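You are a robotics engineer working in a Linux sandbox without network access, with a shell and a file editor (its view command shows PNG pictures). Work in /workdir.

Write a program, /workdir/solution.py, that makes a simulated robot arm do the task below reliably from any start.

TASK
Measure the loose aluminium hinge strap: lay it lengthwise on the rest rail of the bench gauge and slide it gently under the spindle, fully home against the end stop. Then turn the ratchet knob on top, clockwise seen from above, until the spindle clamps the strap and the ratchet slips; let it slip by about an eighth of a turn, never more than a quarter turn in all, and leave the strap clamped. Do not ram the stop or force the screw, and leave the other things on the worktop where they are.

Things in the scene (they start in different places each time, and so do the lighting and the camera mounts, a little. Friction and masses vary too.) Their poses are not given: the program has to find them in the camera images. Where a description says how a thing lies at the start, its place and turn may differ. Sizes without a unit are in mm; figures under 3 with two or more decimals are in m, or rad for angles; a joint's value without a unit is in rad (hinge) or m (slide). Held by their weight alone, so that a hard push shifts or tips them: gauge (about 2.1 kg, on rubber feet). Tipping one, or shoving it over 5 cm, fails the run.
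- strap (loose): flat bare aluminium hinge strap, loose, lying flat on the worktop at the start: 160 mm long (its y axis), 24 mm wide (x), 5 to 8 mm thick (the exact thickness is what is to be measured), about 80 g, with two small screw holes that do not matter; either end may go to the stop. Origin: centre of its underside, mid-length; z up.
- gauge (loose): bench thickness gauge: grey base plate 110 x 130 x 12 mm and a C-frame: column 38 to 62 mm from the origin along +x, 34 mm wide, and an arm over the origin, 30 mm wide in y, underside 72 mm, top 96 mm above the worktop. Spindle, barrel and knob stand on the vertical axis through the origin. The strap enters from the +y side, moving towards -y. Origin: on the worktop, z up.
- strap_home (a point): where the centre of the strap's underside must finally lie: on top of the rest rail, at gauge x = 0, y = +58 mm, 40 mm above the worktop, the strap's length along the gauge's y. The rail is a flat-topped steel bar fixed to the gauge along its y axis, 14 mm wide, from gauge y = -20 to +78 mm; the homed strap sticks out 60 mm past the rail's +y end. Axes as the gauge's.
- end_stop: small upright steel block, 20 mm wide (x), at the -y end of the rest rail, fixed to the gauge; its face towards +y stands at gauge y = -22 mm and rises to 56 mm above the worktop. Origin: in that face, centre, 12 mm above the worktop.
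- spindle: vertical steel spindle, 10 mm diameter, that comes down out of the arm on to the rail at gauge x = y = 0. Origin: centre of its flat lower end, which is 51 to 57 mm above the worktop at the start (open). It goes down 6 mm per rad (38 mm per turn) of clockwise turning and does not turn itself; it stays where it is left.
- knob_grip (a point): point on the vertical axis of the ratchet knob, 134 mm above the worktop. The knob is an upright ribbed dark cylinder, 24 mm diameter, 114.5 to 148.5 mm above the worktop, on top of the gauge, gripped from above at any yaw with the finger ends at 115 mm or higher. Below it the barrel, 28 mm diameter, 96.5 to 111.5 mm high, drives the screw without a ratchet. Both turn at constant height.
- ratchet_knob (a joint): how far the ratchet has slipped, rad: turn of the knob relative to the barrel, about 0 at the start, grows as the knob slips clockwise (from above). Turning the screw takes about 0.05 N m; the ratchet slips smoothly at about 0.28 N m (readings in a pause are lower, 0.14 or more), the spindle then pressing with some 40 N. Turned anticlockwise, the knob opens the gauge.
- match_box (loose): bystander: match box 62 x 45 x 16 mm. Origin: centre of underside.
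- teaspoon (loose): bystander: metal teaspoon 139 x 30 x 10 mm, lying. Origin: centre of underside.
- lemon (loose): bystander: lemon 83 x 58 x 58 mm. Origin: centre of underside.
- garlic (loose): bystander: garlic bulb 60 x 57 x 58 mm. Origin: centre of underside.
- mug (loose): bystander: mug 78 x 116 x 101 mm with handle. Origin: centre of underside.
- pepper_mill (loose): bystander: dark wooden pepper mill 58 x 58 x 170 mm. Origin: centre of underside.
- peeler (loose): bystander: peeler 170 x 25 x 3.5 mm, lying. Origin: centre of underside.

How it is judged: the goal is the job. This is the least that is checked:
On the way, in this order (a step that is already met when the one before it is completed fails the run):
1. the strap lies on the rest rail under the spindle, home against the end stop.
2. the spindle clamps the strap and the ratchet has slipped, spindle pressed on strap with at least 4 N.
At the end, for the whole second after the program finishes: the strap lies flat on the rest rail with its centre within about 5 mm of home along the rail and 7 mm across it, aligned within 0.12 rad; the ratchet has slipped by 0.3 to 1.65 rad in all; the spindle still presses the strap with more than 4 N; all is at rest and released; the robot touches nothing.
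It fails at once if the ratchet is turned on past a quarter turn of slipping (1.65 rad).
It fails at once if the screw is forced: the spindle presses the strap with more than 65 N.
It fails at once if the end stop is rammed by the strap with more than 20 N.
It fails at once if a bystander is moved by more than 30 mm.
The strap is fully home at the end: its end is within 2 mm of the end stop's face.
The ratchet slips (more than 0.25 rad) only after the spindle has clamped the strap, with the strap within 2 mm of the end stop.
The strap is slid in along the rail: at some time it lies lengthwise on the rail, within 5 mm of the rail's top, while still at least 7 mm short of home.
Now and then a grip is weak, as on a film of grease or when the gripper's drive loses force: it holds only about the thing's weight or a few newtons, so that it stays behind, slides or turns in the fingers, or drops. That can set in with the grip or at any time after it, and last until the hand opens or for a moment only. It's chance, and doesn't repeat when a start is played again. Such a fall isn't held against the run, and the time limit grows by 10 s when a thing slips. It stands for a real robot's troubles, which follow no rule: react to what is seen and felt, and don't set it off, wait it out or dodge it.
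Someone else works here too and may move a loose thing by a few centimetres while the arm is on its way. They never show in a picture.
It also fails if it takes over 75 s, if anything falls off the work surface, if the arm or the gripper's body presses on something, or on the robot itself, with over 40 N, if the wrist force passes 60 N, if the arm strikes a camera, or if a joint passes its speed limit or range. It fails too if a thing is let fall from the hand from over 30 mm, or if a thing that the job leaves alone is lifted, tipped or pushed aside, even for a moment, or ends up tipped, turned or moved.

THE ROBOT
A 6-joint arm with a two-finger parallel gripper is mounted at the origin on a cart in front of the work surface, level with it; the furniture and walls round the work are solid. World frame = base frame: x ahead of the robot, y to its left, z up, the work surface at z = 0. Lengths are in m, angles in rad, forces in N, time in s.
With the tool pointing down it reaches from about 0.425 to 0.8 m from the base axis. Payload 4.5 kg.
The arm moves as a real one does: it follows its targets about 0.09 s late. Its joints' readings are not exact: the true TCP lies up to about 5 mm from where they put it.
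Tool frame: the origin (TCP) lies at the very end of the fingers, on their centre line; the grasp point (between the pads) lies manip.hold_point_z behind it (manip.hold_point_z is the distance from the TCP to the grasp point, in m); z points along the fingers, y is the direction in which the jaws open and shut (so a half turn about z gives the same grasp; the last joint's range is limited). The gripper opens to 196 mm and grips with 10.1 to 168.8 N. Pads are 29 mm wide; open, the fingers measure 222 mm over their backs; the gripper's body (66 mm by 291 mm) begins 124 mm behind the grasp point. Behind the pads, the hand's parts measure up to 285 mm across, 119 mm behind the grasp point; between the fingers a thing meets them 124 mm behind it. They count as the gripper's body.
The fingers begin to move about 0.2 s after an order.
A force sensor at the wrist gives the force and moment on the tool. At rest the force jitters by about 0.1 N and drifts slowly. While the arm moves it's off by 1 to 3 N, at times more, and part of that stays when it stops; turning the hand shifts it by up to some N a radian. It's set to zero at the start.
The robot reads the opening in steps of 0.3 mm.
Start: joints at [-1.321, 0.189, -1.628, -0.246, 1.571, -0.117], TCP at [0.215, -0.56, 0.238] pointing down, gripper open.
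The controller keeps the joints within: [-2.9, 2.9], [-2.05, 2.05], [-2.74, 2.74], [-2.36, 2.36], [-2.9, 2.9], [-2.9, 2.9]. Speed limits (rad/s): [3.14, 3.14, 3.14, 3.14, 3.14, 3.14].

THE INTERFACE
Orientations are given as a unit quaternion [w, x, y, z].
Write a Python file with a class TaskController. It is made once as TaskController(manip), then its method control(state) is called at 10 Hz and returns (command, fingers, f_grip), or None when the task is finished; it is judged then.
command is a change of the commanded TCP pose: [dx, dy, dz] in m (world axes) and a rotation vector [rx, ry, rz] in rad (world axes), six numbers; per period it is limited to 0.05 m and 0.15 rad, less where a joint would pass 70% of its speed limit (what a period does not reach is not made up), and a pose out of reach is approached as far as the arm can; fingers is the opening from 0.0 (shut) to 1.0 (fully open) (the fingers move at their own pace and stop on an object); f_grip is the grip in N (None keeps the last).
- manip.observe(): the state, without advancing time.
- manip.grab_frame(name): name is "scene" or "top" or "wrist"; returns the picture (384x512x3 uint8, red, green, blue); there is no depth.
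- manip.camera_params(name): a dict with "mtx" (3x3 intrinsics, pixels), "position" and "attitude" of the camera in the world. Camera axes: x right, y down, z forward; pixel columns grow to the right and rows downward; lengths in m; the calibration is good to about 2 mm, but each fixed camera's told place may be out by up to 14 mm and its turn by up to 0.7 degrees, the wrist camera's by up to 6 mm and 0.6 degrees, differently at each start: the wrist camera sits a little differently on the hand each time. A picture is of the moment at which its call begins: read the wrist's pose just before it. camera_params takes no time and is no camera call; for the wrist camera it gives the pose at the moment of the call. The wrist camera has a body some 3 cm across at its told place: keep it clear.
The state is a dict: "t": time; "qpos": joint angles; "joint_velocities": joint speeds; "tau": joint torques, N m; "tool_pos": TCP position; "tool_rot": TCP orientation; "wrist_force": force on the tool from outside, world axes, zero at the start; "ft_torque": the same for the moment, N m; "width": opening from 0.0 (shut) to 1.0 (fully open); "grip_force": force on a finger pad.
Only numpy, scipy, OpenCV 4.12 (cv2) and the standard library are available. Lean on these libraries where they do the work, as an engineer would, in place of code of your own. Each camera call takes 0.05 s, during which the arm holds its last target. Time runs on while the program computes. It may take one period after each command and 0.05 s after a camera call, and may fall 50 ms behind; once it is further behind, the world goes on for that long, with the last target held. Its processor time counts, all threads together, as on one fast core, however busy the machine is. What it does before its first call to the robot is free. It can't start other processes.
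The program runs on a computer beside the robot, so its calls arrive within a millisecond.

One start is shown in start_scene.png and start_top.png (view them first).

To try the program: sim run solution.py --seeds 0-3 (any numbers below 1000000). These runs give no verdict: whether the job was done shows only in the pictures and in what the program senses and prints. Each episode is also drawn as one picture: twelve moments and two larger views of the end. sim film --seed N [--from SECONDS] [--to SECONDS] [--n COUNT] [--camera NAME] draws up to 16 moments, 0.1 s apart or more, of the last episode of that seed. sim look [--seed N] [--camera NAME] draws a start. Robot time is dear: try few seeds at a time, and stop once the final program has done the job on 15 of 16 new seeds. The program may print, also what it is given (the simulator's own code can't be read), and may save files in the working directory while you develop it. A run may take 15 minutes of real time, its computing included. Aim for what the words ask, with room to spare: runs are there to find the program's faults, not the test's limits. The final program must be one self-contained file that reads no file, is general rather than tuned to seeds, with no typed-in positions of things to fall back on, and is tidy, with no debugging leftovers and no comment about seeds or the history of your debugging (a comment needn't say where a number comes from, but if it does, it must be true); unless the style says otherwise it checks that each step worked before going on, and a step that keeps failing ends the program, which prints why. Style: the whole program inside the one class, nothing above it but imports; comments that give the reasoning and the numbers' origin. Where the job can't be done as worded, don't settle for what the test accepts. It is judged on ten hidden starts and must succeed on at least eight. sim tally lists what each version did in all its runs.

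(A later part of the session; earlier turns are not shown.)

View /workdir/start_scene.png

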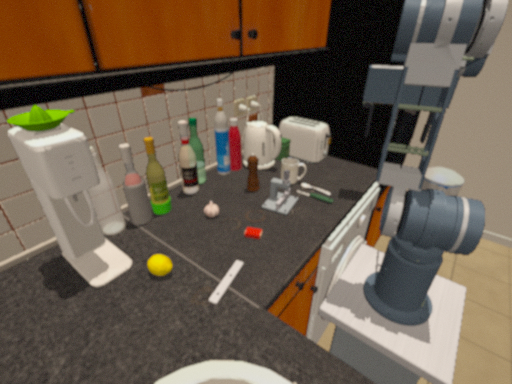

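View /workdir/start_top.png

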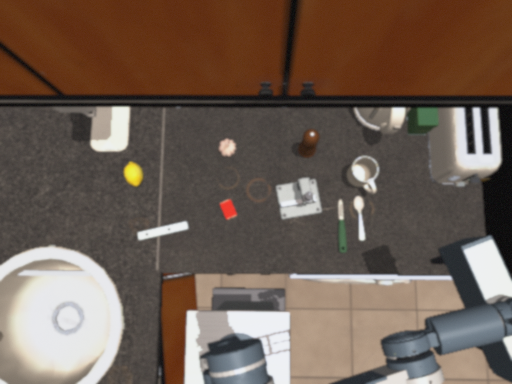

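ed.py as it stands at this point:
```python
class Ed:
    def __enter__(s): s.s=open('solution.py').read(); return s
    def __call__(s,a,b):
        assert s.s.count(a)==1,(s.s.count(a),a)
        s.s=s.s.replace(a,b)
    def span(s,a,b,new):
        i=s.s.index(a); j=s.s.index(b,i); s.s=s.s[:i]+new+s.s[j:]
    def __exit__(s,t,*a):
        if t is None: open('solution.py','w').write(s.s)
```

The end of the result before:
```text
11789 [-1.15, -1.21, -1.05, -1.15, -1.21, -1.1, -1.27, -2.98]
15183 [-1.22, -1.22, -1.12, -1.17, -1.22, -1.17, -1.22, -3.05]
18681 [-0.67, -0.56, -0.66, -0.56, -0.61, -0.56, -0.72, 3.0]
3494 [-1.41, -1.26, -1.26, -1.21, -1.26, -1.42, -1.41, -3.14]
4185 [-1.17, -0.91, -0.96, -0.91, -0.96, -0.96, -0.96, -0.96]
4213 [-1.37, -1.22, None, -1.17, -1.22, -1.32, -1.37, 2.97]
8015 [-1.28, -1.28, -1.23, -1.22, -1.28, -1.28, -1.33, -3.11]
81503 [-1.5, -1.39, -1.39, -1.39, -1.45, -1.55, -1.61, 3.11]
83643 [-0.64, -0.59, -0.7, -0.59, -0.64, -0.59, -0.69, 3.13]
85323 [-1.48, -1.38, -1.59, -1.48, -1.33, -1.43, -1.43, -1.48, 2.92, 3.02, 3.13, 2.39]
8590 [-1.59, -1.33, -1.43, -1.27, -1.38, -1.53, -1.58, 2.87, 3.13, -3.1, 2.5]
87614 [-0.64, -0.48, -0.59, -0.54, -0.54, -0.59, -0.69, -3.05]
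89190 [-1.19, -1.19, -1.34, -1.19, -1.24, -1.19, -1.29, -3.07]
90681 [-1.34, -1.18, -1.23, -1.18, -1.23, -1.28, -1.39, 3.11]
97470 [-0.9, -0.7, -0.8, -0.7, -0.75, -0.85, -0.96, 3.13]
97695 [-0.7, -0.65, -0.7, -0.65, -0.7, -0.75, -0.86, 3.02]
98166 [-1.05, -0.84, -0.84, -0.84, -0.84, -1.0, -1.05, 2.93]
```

```bash
cd /workdir; python3 - <<'E'
from ed import Ed
with Ed() as r:
    r("# at 30 N a few newtons from the rail tilted the strap in the pads","# so that rail and ratchet do not turn things in the pads")
    r("# Steps well over the worktop's speckle (15 %) all count alike.","# Steps of well over 15 % all count alike; the worktop's speckle counts little.")
    r("before = yield from self.grip_knob()","before, rest = yield from self.grip_knob()")
    r("self.turn_knob(wanted + self.WIND_UP + self.PAD_LOSS)","self.turn_knob(wanted + self.WIND_UP + self.PAD_LOSS, *rest)")
    r('''"""Puts the open fingers round the knob, on its axis; returns the bearing of its mark."""''','''"""Grips the knob on its axis; returns its mark's bearing and the unloaded sensor reading."""''')
    r('''        self.rest = yield from self.tare()''','''        rest = yield from self.tare()''')
    r('''"knob")
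        return mark''','''"knob")
        return mark, rest''')
    r("def turn_knob(self, wanted):","def turn_knob(self, wanted, rest_force, rest_torque):")
    r("        rest_force, rest_torque = self.rest\n","")
    r("torque > self.SLIP_TORQUE / 2","torque > 0.65 * self.SLIP_TORQUE")
    r('''            if least > 0.5 or most > 1.15:
''','''            # The mark is read to about 0.15 rad; past 1.15 no room is left for another go.
            if least > 0.45 or most > 1.15:
''')
    r('''            self.table_z, self.free_spot = floor, strap
''','''            self.table_z, self.free_spot = floor, strap
        self.table_z = min(self.table_z, floor)     # a false contact can only be too high
''')
    r('''            self.find_gauge(view)
            sightings.append''','''            try:
                self.find_gauge(view)
            except self.Setback as reason:
                self.say(f"setback: {reason}")
                continue
            sightings.append''')
    r('''            if len(sightings) > 1 and self.fit_mount(sightings[-2:]):''','''            if len(sightings) == 2 and self.fit_mount(sightings.values()):''')
    r("sightings.append((view, self.gauge))","sightings[side] = (view, self.gauge)")
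    r("        sightings = []\n","        sightings = {}\n")
    r("the wrist pictures of the gauge keep disagreeing","no two wrist pictures of the gauge agree")
    r("; it covers some 400 pixels.","; the area\n            # limits keep out coffee rings and furniture.")
E
cat solution.py; awk 'length>120' solution.py
```

```text
import itertools

import cv2
import numpy as np
from scipy.optimize import least_squares
from scipy.spatial.transform import Rotation


class TaskController:
    """Puts the hinge strap into the bench gauge and clamps it with the ratchet.

    The top camera says roughly where things are, the wrist camera (calibrated on
    the gauge itself) says exactly where, and every contact is found by force.
    The steps are generators that yield one command per control period.
    A pose is (x, y, z, yaw); the tool always points straight down.
    Units: m, rad, N, s.
    """

    class Setback(Exception):
        """A step did not work, but another try may."""

    class Failure(Exception):
        """The job cannot go on."""

    # Sizes from the task description.
    STRAP_SIZE = np.array([0.024, 0.160])
    STRAP_THICK = 0.0065        # middle of 5 to 8 mm
    PLATE_SIZE = np.array([0.110, 0.130])
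    PLATE_TOP = 0.012
    RAIL_TOP = 0.040
    HOME_Y = 0.058
    KNOB_RADIUS = 0.012
    KNOB_TOP = 0.1485
    MILL_RADIUS = 0.029
    MILL_HEIGHT = 0.170
    MAX_OPENING = 0.196
    # Fitted to wrist pictures: the centre of the plate's top in the gauge frame,
    # and the corner screws' distance from that centre.
    PLATE_CENTRE = np.array([0.011, 0.018, PLATE_TOP])
    SCREW = np.array([0.044, 0.054])
    # The gauge as x, y and z ranges. Ends that the description leaves open are
    # judged from pictures.
    PLATE_BOX = ((-0.044, 0.066), (-0.047, 0.083), (0.0, 0.012))
    RAIL_BOX = ((-0.007, 0.007), (-0.020, 0.078), (0.012, 0.040))
    FRAME_BOXES = (((0.038, 0.062), (-0.017, 0.017), (0.012, 0.096)),     # column
                   ((-0.016, 0.062), (-0.015, 0.015), (0.072, 0.096)),    # arm
                   ((-0.014, 0.014), (-0.014, 0.014), (0.096, 0.1485)),   # barrel and knob
                   ((-0.010, 0.010), (-0.032, -0.022), (0.012, 0.056)))   # end stop
    # The wall cabinets, triangulated from the fixed cameras, begin here; the
    # upright wrist does not fit under them, so the job's things are in front.
    CABINET_X = 0.63
    HIGH_X = CABINET_X - 0.07   # furthest for a raised TCP: the wrist's radius, 35 mm, twice over

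    PERIOD = 0.1
    SURVEY_Z = 0.19             # finger ends clear the tallest bystander (170 mm)
    CARRY_Z = 0.08              # clears lemon and garlic (58 mm), yet a fall is short
    MILL_ROOM = 0.02            # the top camera places the mill only roughly
    SET_DOWN_Y = 0.090          # the strap's leading end is then 5 mm short of the spindle
    KNOB_GRIP_Z = 0.1225        # pads centred on the 134 mm grip point, 11 mm over the barrel
    PICK_OPENING = 0.038        # 7 mm to spare each side; wider only nears the bystanders
    FIRM_GRIP = 80.0            # so that rail and ratchet do not turn things in the pads
    LIGHT_GRIP = 10.1           # the gripper's least
    SLIP_GOAL = np.pi / 4
    SLIP_TORQUE = 0.2           # the screw takes 0.05 N m, the slipping ratchet 0.28
    # Turn above SLIP_TORQUE that is not slip, as measured: the torque climbs for
    # another 0.09 rad, and the knob's mark ends some 0.1 rad behind the hand.
    WIND_UP = 0.09
    PAD_LOSS = 0.1

    def __init__(self, manip):
        cv2.setNumThreads(1)
        self.manip = manip
        self.state = manip.observe()
        self.target = self.tool_pose()      # where the commands so far lead
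        self.opening = 0.05
        self.grip = self.FIRM_GRIP
        self.holding = False
        self.grip_offset = 0.0              # the held strap's centre, ahead of the TCP
        self.grip_height = 0.0              # the finger ends, above the held strap's underside
        self.mount = np.zeros(6)            # wrist camera's shift and turn from its told pose
        self.table_z = None                 # what the arm reads with its fingers on the worktop
        self.gauge = None
        self.mill = None
        self.free_spot = None               # where the strap first lay, so known to be clear
        self.gauge_edges = self.model_gauge()
        self.strap_edges = self.model_strap()
        self.steps = self.job()

    def control(self, state):
        self.state = state
        try:
            command = next(self.steps)
        except StopIteration:
            return None
        except (self.Setback, self.Failure) as reason:
            self.say(f"giving up: {reason}")
            return None
        return command, self.opening / self.MAX_OPENING, self.grip

    def say(self, text):
        print(f"[{self.state['t']:4.1f} s] {text}")

    # ------------------------------------------------------------------ the job

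    def job(self):
        strap = self.survey()
        strap = yield from self.calibrate(strap)
        yield from self.load(strap)
        yield from self.clamp()

    def survey(self):
        """Finds the gauge and the strap in the top picture; returns the strap's pose."""
        view = self.picture("top")
        plate = self.search_worktop(view, self.PLATE_SIZE, self.PLATE_TOP, spare=1, least=0.5)
        strap = self.search_worktop(view, self.STRAP_SIZE, self.STRAP_THICK, spare=0, least=0.6)
        if plate is None or strap is None:
            raise self.Failure(f"the {'gauge' if plate is None else 'strap'} is not in the top picture")
        # The outline repeats every half turn; the C-frame opens towards the robot.
        self.gauge = np.r_[self.place(plate, -self.PLATE_CENTRE), plate[3]]
        self.mill = self.find_mill(view)
        return np.r_[strap[:2], 0.0, strap[3]]

    def calibrate(self, strap):
        """Calibrates the wrist camera on the gauge; returns the corrected strap pose.

        A mounting error turns with the hand and the gauge does not, so two
        pictures at nearly opposite yaws tell the two apart.
        """
        rough = self.gauge.copy()
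        sightings = {}
        for side in (1.2, -1.5, 1.2, -1.5):
            yaw = np.arctan2(self.gauge[1], self.gauge[0]) + side
            yield from self.view_from(self.place(self.gauge, self.PLATE_CENTRE), self.SURVEY_Z, yaw)
            view = self.picture("wrist")
            try:
                self.find_gauge(view)
            except self.Setback as reason:
                self.say(f"setback: {reason}")
                continue
            sightings[side] = (view, self.gauge)
            if len(sightings) == 2 and self.fit_mount(sightings.values()):
                # The top camera is out by about the same at both things. A shift
                # beyond what its told errors explain means the gauge was moved.
                shift = (self.gauge - rough) * [1, 1, 0, 0]
                shift *= np.linalg.norm(shift) < 0.025
                if self.mill is not None:
                    self.mill += shift[:2]
                return strap + shift
        raise self.Failure("no two wrist pictures of the gauge agree")

    def load(self, strap):
        """Gets the strap from the worktop to the end stop, starting over after a slip."""
        for _ in range(5):
            try:
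                if strap is None:
                    strap = yield from self.recover_strap()
                if strap[2] < self.RAIL_TOP / 2:
                    strap = yield from self.inspect_strap(strap)
                    yield from self.pick_up(strap)
                    yield from self.lay_on_rail()
                else:
                    yield from self.regrip_on_rail(strap)
                yield from self.slide_home()
                yield from self.check_home()
                return
            except self.Setback as reason:
                self.say(f"setback: {reason}")
                yield from self.empty_hand()
                strap = None
        raise self.Failure("the strap could not be brought home in five tries")

    def inspect_strap(self, strap):
        """Looks at the strap from just above it; returns its pose."""
        for _ in range(3):
            yaw = self.grasp_yaw(strap)
            yield from self.view_from(strap[:3], 0.11, yaw, ahead=0.02)
            seen = self.find_strap(self.picture("wrist"), strap, reach=0.07, turn=0.6)
            if seen is None:
                raise self.Setback("the strap is not where it was seen")
            if np.linalg.norm((seen - strap)[:2]) < 0.025:
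                return seen
            strap = seen
        raise self.Setback("the strap keeps moving")

    def pick_up(self, strap):
        """Grips the strap by its edges at mid-length, where its weight does not turn it."""
        self.opening = self.PICK_OPENING
        for _ in range(3):
            yield from self.move(self.grasp_pose(strap, 0.03))
            seen = self.find_strap(self.picture("wrist"), strap, reach=0.05, turn=0.4)
            if seen is None:
                raise self.Setback("the strap is not under the hand")
            shift, strap = np.linalg.norm((seen - strap)[:2]), seen
            if shift < 0.005:
                break
            yield from self.move_to_height(self.CARRY_Z)
            yield from self.move(self.grasp_pose(strap, self.CARRY_Z))
        else:
            raise self.Setback("the strap keeps moving")

        # The arm's height is 5 mm uncertain and the strap may be only 5 mm thick, so
        # the fingers feel for the worktop and then stand just clear of it.
        start = 0.0055 if self.table_z is None else self.table_z + 0.003
        yield from self.move(self.grasp_pose(strap, start), speed=0.1)
        floor = yield from self.feel([0, 0, -1], 0.012, step=0.0003, force=1.2, back=0.0015)
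        if floor is None:
            raise self.Setback("no worktop felt beside the strap")
        floor = floor[2]
        if self.table_z is None:
            self.table_z, self.free_spot = floor, strap
        self.table_z = min(self.table_z, floor)     # a false contact can only be too high
        yield from self.hover(floor + 0.0007)
        yield from self.grip_strap()
        self.grip_height = self.tool_pose()[2] - floor
        self.grip_offset = self.relative(self.tool_pose(), strap)[0]
        yield from self.move_to_height(self.CARRY_Z, speed=0.15)

        expected = self.held_strap()
        seen = self.find_strap(self.picture("wrist"), expected, reach=0.02, turn=0.05)
        if seen is None or abs(self.relative(expected, seen)[1]) > 0.004:
            raise self.Setback("the strap has shifted in the fingers")
        self.grip_offset = self.relative(self.tool_pose(), seen)[0]

    def lay_on_rail(self):
        """Carries the strap over and sets it on the rail, short of the spindle."""
        # Each stop ends with a fresh look at the gauge, in case it has been moved.
        for _ in range(3):
            yield from self.travel(self.waiting_pose(), speed=0.25)
            if self.find_gauge(self.picture("wrist")) > 0.01:
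                continue
            yield from self.move(self.rail_pose(self.SET_DOWN_Y, self.rail_z() + 0.010), speed=0.15)
            if self.find_gauge(self.picture("wrist")) < 0.004:
                break
            yield from self.move(self.waiting_pose(), speed=0.15)
        else:
            raise self.Setback("the gauge keeps moving")
        # The strap's height is known from the worktop, but the arm's error is not
        # quite the same over here, so the last 3 mm are felt for.
        yield from self.move(self.rail_pose(self.SET_DOWN_Y, self.rail_z() + 0.003), speed=0.03)
        contact = yield from self.feel([0, 0, -1], 0.006, step=0.00025, force=1.0, back=0.0002)
        if contact is None:
            raise self.Setback("no rail felt under the strap")
        self.say(f"strap on the rail, {1e3 * (contact[2] - self.rail_z()):+.1f} mm from the expected height")

    def slide_home(self):
        """Slides the held strap along the rail until the end stop is felt, and lets go."""
        inwards = self.place(self.gauge, [0, -1, 0]) - self.gauge[:3]
        # 10 mm/s up to 3 mm before where the camera puts the stop, then 3 mm/s. The
        # first force limit is above the sliding friction, both are far below 20 N.
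        creep = 0.003
        yield from self.feel(inwards, self.short_of_home(self.held_strap()) - creep,
                             step=0.001, force=5.0, back=0.001)
        contact = yield from self.feel(inwards, 2 * creep, step=0.0003, force=3.0)
        short = self.short_of_home(self.held_strap())
        if short > 2 * creep:
            raise self.Setback("the strap is blocked on its way in")
        yield from self.release(0.045)
        if contact is None:
            raise self.Setback("no end stop felt, so the strap may have slid in the fingers")
        self.say(f"end stop felt, {1e3 * short:+.1f} mm from where it was seen")

    def check_home(self):
        """Rises clear and checks by sight that the released strap lies as it should."""
        yield from self.move_to_height(self.CARRY_Z, settle=False)
        yield from self.view_from(self.place(self.gauge, [0, 0.08, 0]), self.SURVEY_Z, self.target[3])
        view = self.picture("wrist")
        self.find_gauge(view, loaded=True)
        strap = self.find_on_rail(view)
        if strap is None:
            raise self.Setback("the strap is not lying on the rail")
        across, _, _, turn = self.relative(self.gauge, strap)
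        short = self.short_of_home(strap)
        self.say(f"strap seen {1e3 * short:+.1f} mm from home, {1e3 * across:+.1f} mm across, turned {turn:+.3f} rad")
        # The stop has been felt, which is surer than the camera's 1 mm or so; this
        # guards against a false contact or a strap dragged by the opening fingers.
        if short > 0.0025 or abs(across) > 0.004 or abs(turn) > 0.06:
            raise self.Setback("the strap is not squarely home")

    def clamp(self):
        """Turns the knob until the ratchet has slipped an eighth of a turn.

        Fingers sliding on the knob can feel like the ratchet, so the slip is kept
        as two bounds: what was felt, and what the knob's white mark confirms.
        """
        least = most = 0.0
        for _ in range(4):
            try:
                before, rest = yield from self.grip_knob()
            except self.Setback as reason:
                self.say(f"setback: {reason}")
                yield from self.release(0.05)
                yield from self.move_to_height(self.SURVEY_Z, limit=40.0)
                continue
            # Even by the upper bound the slip stays well short of a quarter turn.
            wanted = min(self.SLIP_GOAL - least, 1.3 - most)
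            turned, free, firm = yield from self.turn_knob(wanted + self.WIND_UP + self.PAD_LOSS, *rest)
            yield from self.release(0.05)
            yield from self.move_to_height(self.SURVEY_Z, settle=False)
            after = yield from self.look_at_knob(self.target[3])

            felt = seen = max(firm - self.WIND_UP - self.PAD_LOSS, 0.0)
            if before is not None and after is not None:
                lost = (turned - (before - after) + 0.6) % (2 * np.pi) - 0.6
< truncated lines 304-727 >
...home(pose), strap)
        if self.holding:
            hiders += self.solids(self.held_strap(), strap)
        return hiders

    def strap_hiders(self):
        """The whole gauge: in strong light the strap cannot be told from the plate behind it."""
        return self.solids(self.gauge, self.PLATE_BOX, self.RAIL_BOX, *self.FRAME_BOXES)

    def home(self, gauge):
        return np.r_[self.place(gauge, [0, self.HOME_Y, self.RAIL_TOP]), gauge[3]]

    # ------------------------------------------------------------------- vision

    def picture(self, name):
        self.state = self.manip.observe()
        told = self.manip.camera_params(name)
        image = self.manip.grab_frame(name).astype(np.float32)
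        grey = image.min(axis=2)    # the darkest channel keeps bare metal bright and dims coloured things
        return {"image": image, "grey": grey, "mtx": told["mtx"], "eye": told["position"], "wrist": name == "wrist",
                "axes": Rotation.from_quat(told["attitude"], scalar_first=True).as_matrix(),
                "tool": self.tool_pose(), "gap": self.state["width"] * self.MAX_OPENING}

    def camera(self, view, mount=None):
        """The view's 3 x 4 projection, with the wrist camera's mounting corrected."""
        eye, axes = view["eye"], view["axes"]
        if view["wrist"]:
            mount = self.mount if mount is None else mount
            eye, axes = eye + axes @ mount[:3], axes @ Rotation.from_rotvec(mount[3:]).as_matrix()
        return view["mtx"] @ np.c_[axes.T, -axes.T @ eye]

    def project(self, view, points, mount=None):
        matrix = self.camera(view, mount)
        image = points @ matrix[:, :3].T + matrix[:, 3]
        return image[:, :2] / image[:, 2:]

    def clear_pixels(self, view, solids=()):
        """A mask of the pixels that neither the hand nor these solids cover."""
        clear = np.ones(view["grey"].shape, np.uint8)
        solids = list(solids)
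        if view["wrist"]:
            clear[206:] = 0     # the gripper's body was seen to begin at rows 212 to 235
            for side in (-1, 1):
                faces = side * (view["gap"] / 2 + np.array([-0.002, 0.02]))
                solids.append(self.place(view["tool"], self.box((-0.018, 0.018), faces, (0, 0.13))))
        for solid in solids:
            cv2.fillConvexPoly(clear, cv2.convexHull(self.project(view, solid).round().astype(np.int32)), 0)
        return cv2.erode(clear, np.ones((5, 5), np.uint8), borderValue=0)

    def search(self, view, size, centre, reach, yaws, spare=0, solids=()):
        """Looks for a bright level rectangle; returns (score, pose) pairs, best first.

        Each half of a long side and each end scores up to 1 for brightness rising
        inwards. The score mixes their mean with their worst, bar `spare` of them.
        Gradients of the logarithm are the same in light and in shadow.
        """
        cell = 0.003
        hx, hy = np.round(size / 2 / cell).astype(int)
        m = int(reach / cell)
        n = m + hy + 2
        log = np.log(cv2.GaussianBlur(view["grey"], (0, 0), 0.7) + 8)
        clear = self.clear_pixels(view, solids).astype(np.float32)
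        found = []
        for yaw in yaws:
            pose = np.r_[centre, yaw]
            origin, right, down = self.place(pose, cell * np.array([[-n, -n, 0], [1 - n, -n, 0], [-n, 1 - n, 0]]))
            plane = self.camera(view) @ np.r_[np.c_[right - origin, down - origin, origin], [[0, 0, 1]]]
            flat, seen = (cv2.warpPerspective(image, plane, (2 * n + 1,) * 2,
                                              flags=cv2.INTER_LINEAR | cv2.WARP_INVERSE_MAP)
                          for image in (log, clear))
            gx, gy = (cv2.Sobel(flat, cv2.CV_32F, *order, scale=0.25) for order in ((1, 0), (0, 1)))
            # Steps of well over 15 % all count alike; the worktop's speckle counts little.
            weight = seen / cv2.sqrt(gx * gx + gy * gy + 0.15 ** 2)
            parts = []
            for slope, window, offsets in (
                    (gx, (1, hy | 1), [(k, k * hx, j * (hy // 2)) for k in (-1, 1) for j in (-1, 1)]),
                    (gy, (2 * hx - 3, 1), [(k, 0, k * hy) for k in (-1, 1)])):
                rise, unknown = cv2.blur(slope * weight, window), 0.5 * (1 - cv2.blur(seen, window))
                for sign, dx, dy in offsets:
                    area = np.s_[n + dy - m:n + dy + m + 1, n + dx - m:n + dx + m + 1]
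                    parts.append(unknown[area] - sign * rise[area])
            parts = np.array(parts)
            worst = np.partition(parts, spare, axis=0)[spare] if spare else parts.min(axis=0)
            score = (parts.mean(axis=0) + worst) / 2
            for _ in range(2):
                row, col = np.unravel_index(score.argmax(), score.shape)
                found.append((score[row, col], np.r_[self.place(pose, [(col - m) * cell, (row - m) * cell, 0]), yaw]))
                score[max(row - 15, 0):row + 15, max(col - 15, 0):col + 15] = -1
        return sorted(found, key=lambda pair: -pair[0])

    def search_worktop(self, view, size, z, spare, least):
        """The best rectangle within reach and in front of the cabinets, or None."""
        yaws = np.linspace(-np.pi / 2, np.pi / 2, 44, endpoint=False)
        for score, pose in self.search(view, size, [0.5, 0, z], 0.5, yaws, spare):
            if score > least and pose[0] < self.CABINET_X and 0.3 < np.hypot(*pose[:2]) < 0.8:
                return pose
        return None

    def find_mill(self, view):
        """Where the pepper mill stands, or None. It alone is tall enough to meet the gripper's body."""
        red, green, blue = cv2.split(cv2.GaussianBlur(view["image"], (0, 0), 1.0))
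        # Redder than the worktop, less red than the match box, darker than the lemon.
        brown = (red > 1.25 * green) & (red < 2.8 * green) & (red > blue + 10) & (red < 170)
        _, _, stats, centres = cv2.connectedComponentsWithStats(brown.astype(np.uint8))
        for area, centre in sorted(zip(stats[:, cv2.CC_STAT_AREA], centres), key=lambda blob: -blob[0]):
            ray = view["axes"] @ np.linalg.solve(view["mtx"], np.r_[centre, 1])
            # The blob's centre is at about half the mill's height; the area
            # limits keep out coffee rings and furniture.
            spot = (view["eye"] + ray * (self.MILL_HEIGHT / 2 - view["eye"][2]) / ray[2])[:2]
            if 120 < area < 800 and 0.35 < spot[0] < self.CABINET_X + 0.07:
                return spot
        return None

    def match(self, view, edges, pose, solids, reach):
        """Finds the picture's edge within `reach` pixels of each visible sample.

        Returns, per sample: whether it is visible, the pixel found, the edge's normal
        in the picture, and whether the picture is overexposed there.
        """
        pixels = self.project(view, self.place(pose, edges[:, :3]))
        tangent = self.project(view, self.place(pose, edges[:, :3] + 1e-3 * edges[:, [4, 3, 2]] * [-1, 1, 0])) - pixels
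        tangent /= np.linalg.norm(tangent, axis=1, keepdims=True)
        normal = tangent[:, ::-1] * [-1, 1]     # outwards, for a camera above the edge

        def sample(image, points, how):
            points = points.astype(np.float32)
            return cv2.remap(image, points[..., 0], points[..., 1], how)

        # Nothing but the hand can hide the knob's top.
        low, high = (sample(self.clear_pixels(view, hiding), pixels[:, None], cv2.INTER_NEAREST)[:, 0] > 0
                     for hiding in (solids, ()))
        visible = np.where(edges[:, 2] > 0.1, high, low)
        offsets = np.arange(-reach - 1, reach + 1.1, 0.25)
        lines = pixels[:, None] + offsets[:, None] * normal[:, None]
        profile = np.mean([sample(view["grey"], lines + k * tangent[:, None], cv2.INTER_CUBIC)
                           for k in (-0.7, 0, 0.7)], axis=0)
        fall = profile[:, :-8] - profile[:, 8:]
        fall = np.where(edges[:, 5:] == 0, np.abs(fall), edges[:, 5:] * fall)
        offsets = offsets[4:-4]
        best = (fall * np.exp(-0.5 * (offsets / reach) ** 2)).argmax(axis=1)
        # The middle of the slope, to a fraction of a pixel.
        peak = fall[np.arange(len(best)), best]
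        weights = np.maximum(fall - 0.6 * peak[:, None], 0) * (np.abs(offsets - offsets[best, None]) < 1.6) + 1e-9
        found = pixels + normal * (weights @ offsets / weights.sum(axis=1))[:, None]
        # Samples without a clear step get no pull, and count against the fit.
        found[peak < 4 + 0.06 * profile.mean(axis=1)] = np.nan
        glaring = profile.max(axis=1) > 250
        return visible, found, normal, glaring

    def fit(self, sightings, edges, hiders, free_mount=False, pitch=None):
        """Fits an edge model to the pictures in (view, starting pose) pairs.

        The thing lies level at about the starting height, unless a starting pitch
        is given. The result's "share" is the part of the samples that agree.
        """
        views, poses = zip(*sightings)
        leaning = pitch is not None
        # The unknowns: x, y, z, yaw, pitch; how far bright faces bleed outwards, in
        # pixels, plain and overexposed; the camera's mounting, if it is free, with
        # spreads of about two thirds of its told limits.
        prior = np.r_[np.mean(poses, axis=0), pitch or 0.0, np.zeros(2 + 6 * free_mount)]
        spread = np.r_[0.02, 0.02, 0.02 if leaning else 0.002, 0.2, 0.3 * leaning,
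                       0.5, 0.8, [0.004] * 3, [0.007] * 3][:len(prior)]

        def pitched(samples, angle):
            return Rotation.from_euler("x", angle).apply(samples[:, :3])

        def misses(scaled, matches):
            values = prior + scaled * spread
            result = []
            for view, (samples, found, normal, glaring) in zip(views, matches):
                points = self.place(values, pitched(samples, values[4]))
                pixels = self.project(view, points, values[7:] if free_mount else None)
                bleed = np.where(glaring, values[6], values[5]) * (samples[:, 5] > 0)
                result.append(((found - pixels) * normal).sum(axis=1) - bleed)
            return np.concatenate(result)

        def residuals(scaled, matches):
            # A Cauchy loss on the edges alone, so that stray shadows do not pull.
            miss = np.nan_to_num(misses(scaled, matches))
            return np.r_[np.sign(miss) * 0.6 * np.sqrt(np.log1p((miss / 0.6) ** 2)), scaled]

        scaled, values = np.zeros(len(prior)), prior
        for reach in (2.5,) if free_mount else (5.0, 3.0, 2.5):
            matches = []
            for view, pose in zip(views, poses):
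                points = pitched(edges, values[4])
                visible, *found = self.match(view, np.c_[points, edges[:, 3:]], pose, hiders(pose), reach)
                matches.append([column[visible] for column in (edges, *found)])
            scaled = least_squares(residuals, scaled, args=(matches,), max_nfev=25).x
            values = prior + scaled * spread
            poses = [values[:4]] * len(views)
        miss = np.abs(misses(scaled, matches))
        agree = miss < 1.0
        # It takes both sides and an end to pin a pose down.
        normals = np.concatenate([match[0][:, 3:5] for match in matches])[agree]
        enough = min((normals[:, 0] > 0.9).sum(), (normals[:, 0] < -0.9).sum(), (abs(normals[:, 1]) > 0.9).sum()) >= 4
        return {"pose": values[:4], "pitch": values[4], "mount": values[7:],
                "share": agree.mean() if enough else 0.0, "cost": miss[agree].mean() if enough else 1.0}

    def find_gauge(self, view, loaded=False, keep=0.0):
        """Updates the gauge's pose, unless it moved less than `keep`; returns the shift."""
        centre = self.place(self.gauge * [1, 1, 0, 1], self.PLATE_CENTRE)
        yaws = self.gauge[3] + np.linspace(-0.42, 0.42, 15)
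        for _, plate in self.search(view, self.PLATE_SIZE, centre, 0.07, yaws, spare=1)[:3]:
            guess = np.r_[self.place(plate, -self.PLATE_CENTRE), plate[3]]
            fit = self.fit([(view, guess)], self.gauge_edges, lambda pose: self.gauge_hiders(pose, loaded))
            if fit["share"] > 0.55:
                # A turn counts as what it moves a point 0.1 m out along the rail.
                shift = np.linalg.norm((fit["pose"] - self.gauge) * [1, 1, 0, 0.1])
                if shift >= keep:
                    self.gauge = fit["pose"]
                return shift
        raise self.Setback("the wrist camera cannot make out the gauge")

    def fit_mount(self, sightings):
        """Calibrates the wrist camera on views of the gauge; returns whether they agree."""
        fit = self.fit(sightings, self.gauge_edges, self.gauge_hiders, free_mount=True)
        # Far beyond the told 6 mm, it is the gauge that has moved between the views.
        if fit["share"] < 0.55 or np.linalg.norm(fit["mount"][:2]) > 0.009:
            return False
        self.gauge, self.mount = fit["pose"], fit["mount"]
        return True

    def find_strap(self, view, guess, reach, turn):
        """The pose of a level strap near the guess and at about its height, or None."""
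        hiders = self.strap_hiders()
        yaws = guess[3] + np.linspace(-turn, turn, 2 * int(turn / 0.05) + 1)
        top = np.array([0, 0, self.STRAP_THICK, 0])
        for score, pose in self.search(view, self.STRAP_SIZE, (guess + top)[:3], reach, yaws, solids=hiders)[:3]:
            if score > 0.45:
                fit = self.fit([(view, pose - top)], self.strap_edges, lambda _: hiders)
                if fit["share"] > 0.6:
                    return fit["pose"]
        return None

    def find_on_rail(self, view):
        """The pose of a strap that lies along the rail, or None."""
        return self.find_strap(view, self.home(self.gauge), reach=0.025, turn=0.15)

    def knob_mark(self, view):
        """The bearing of the white radial mark on the knob's top, or None if it is in doubt."""
        bearings = np.linspace(-np.pi, np.pi, 120, endpoint=False)
        # Per bearing, three lines: along the radius, and 2.7 mm to either side of it.
        lines = self.box(np.linspace(0.004, 0.009, 6), (-0.0027, 0, 0.0027), [self.KNOB_TOP])
        pixels = np.float32([self.project(view, self.place(np.r_[self.gauge[:3], bearing], lines))
                             for bearing in bearings])
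        shade = np.log(cv2.remap(view["grey"], pixels[..., 0], pixels[..., 1], cv2.INTER_LINEAR) + 8)
        left, middle, right = shade.reshape(len(bearings), -1, 3).T
        # The mark is brighter than both its flanks, which a shadow's edge is not.
        ridge = (middle - np.maximum(left, right)).mean(axis=0)
        best = bearings[ridge.argmax()]
        rival = ridge[np.abs(self.wrap(bearings - best)) > 0.5].max()
        return best if ridge.max() > max(0.06, 2 * rival) else None
        fingers = self.place(grasp, self.box(np.linspace(-0.017, 0.017, 5), (-0.037, -0.027, -0.017, 0.017, 0.027, 0.037), [0]))
```

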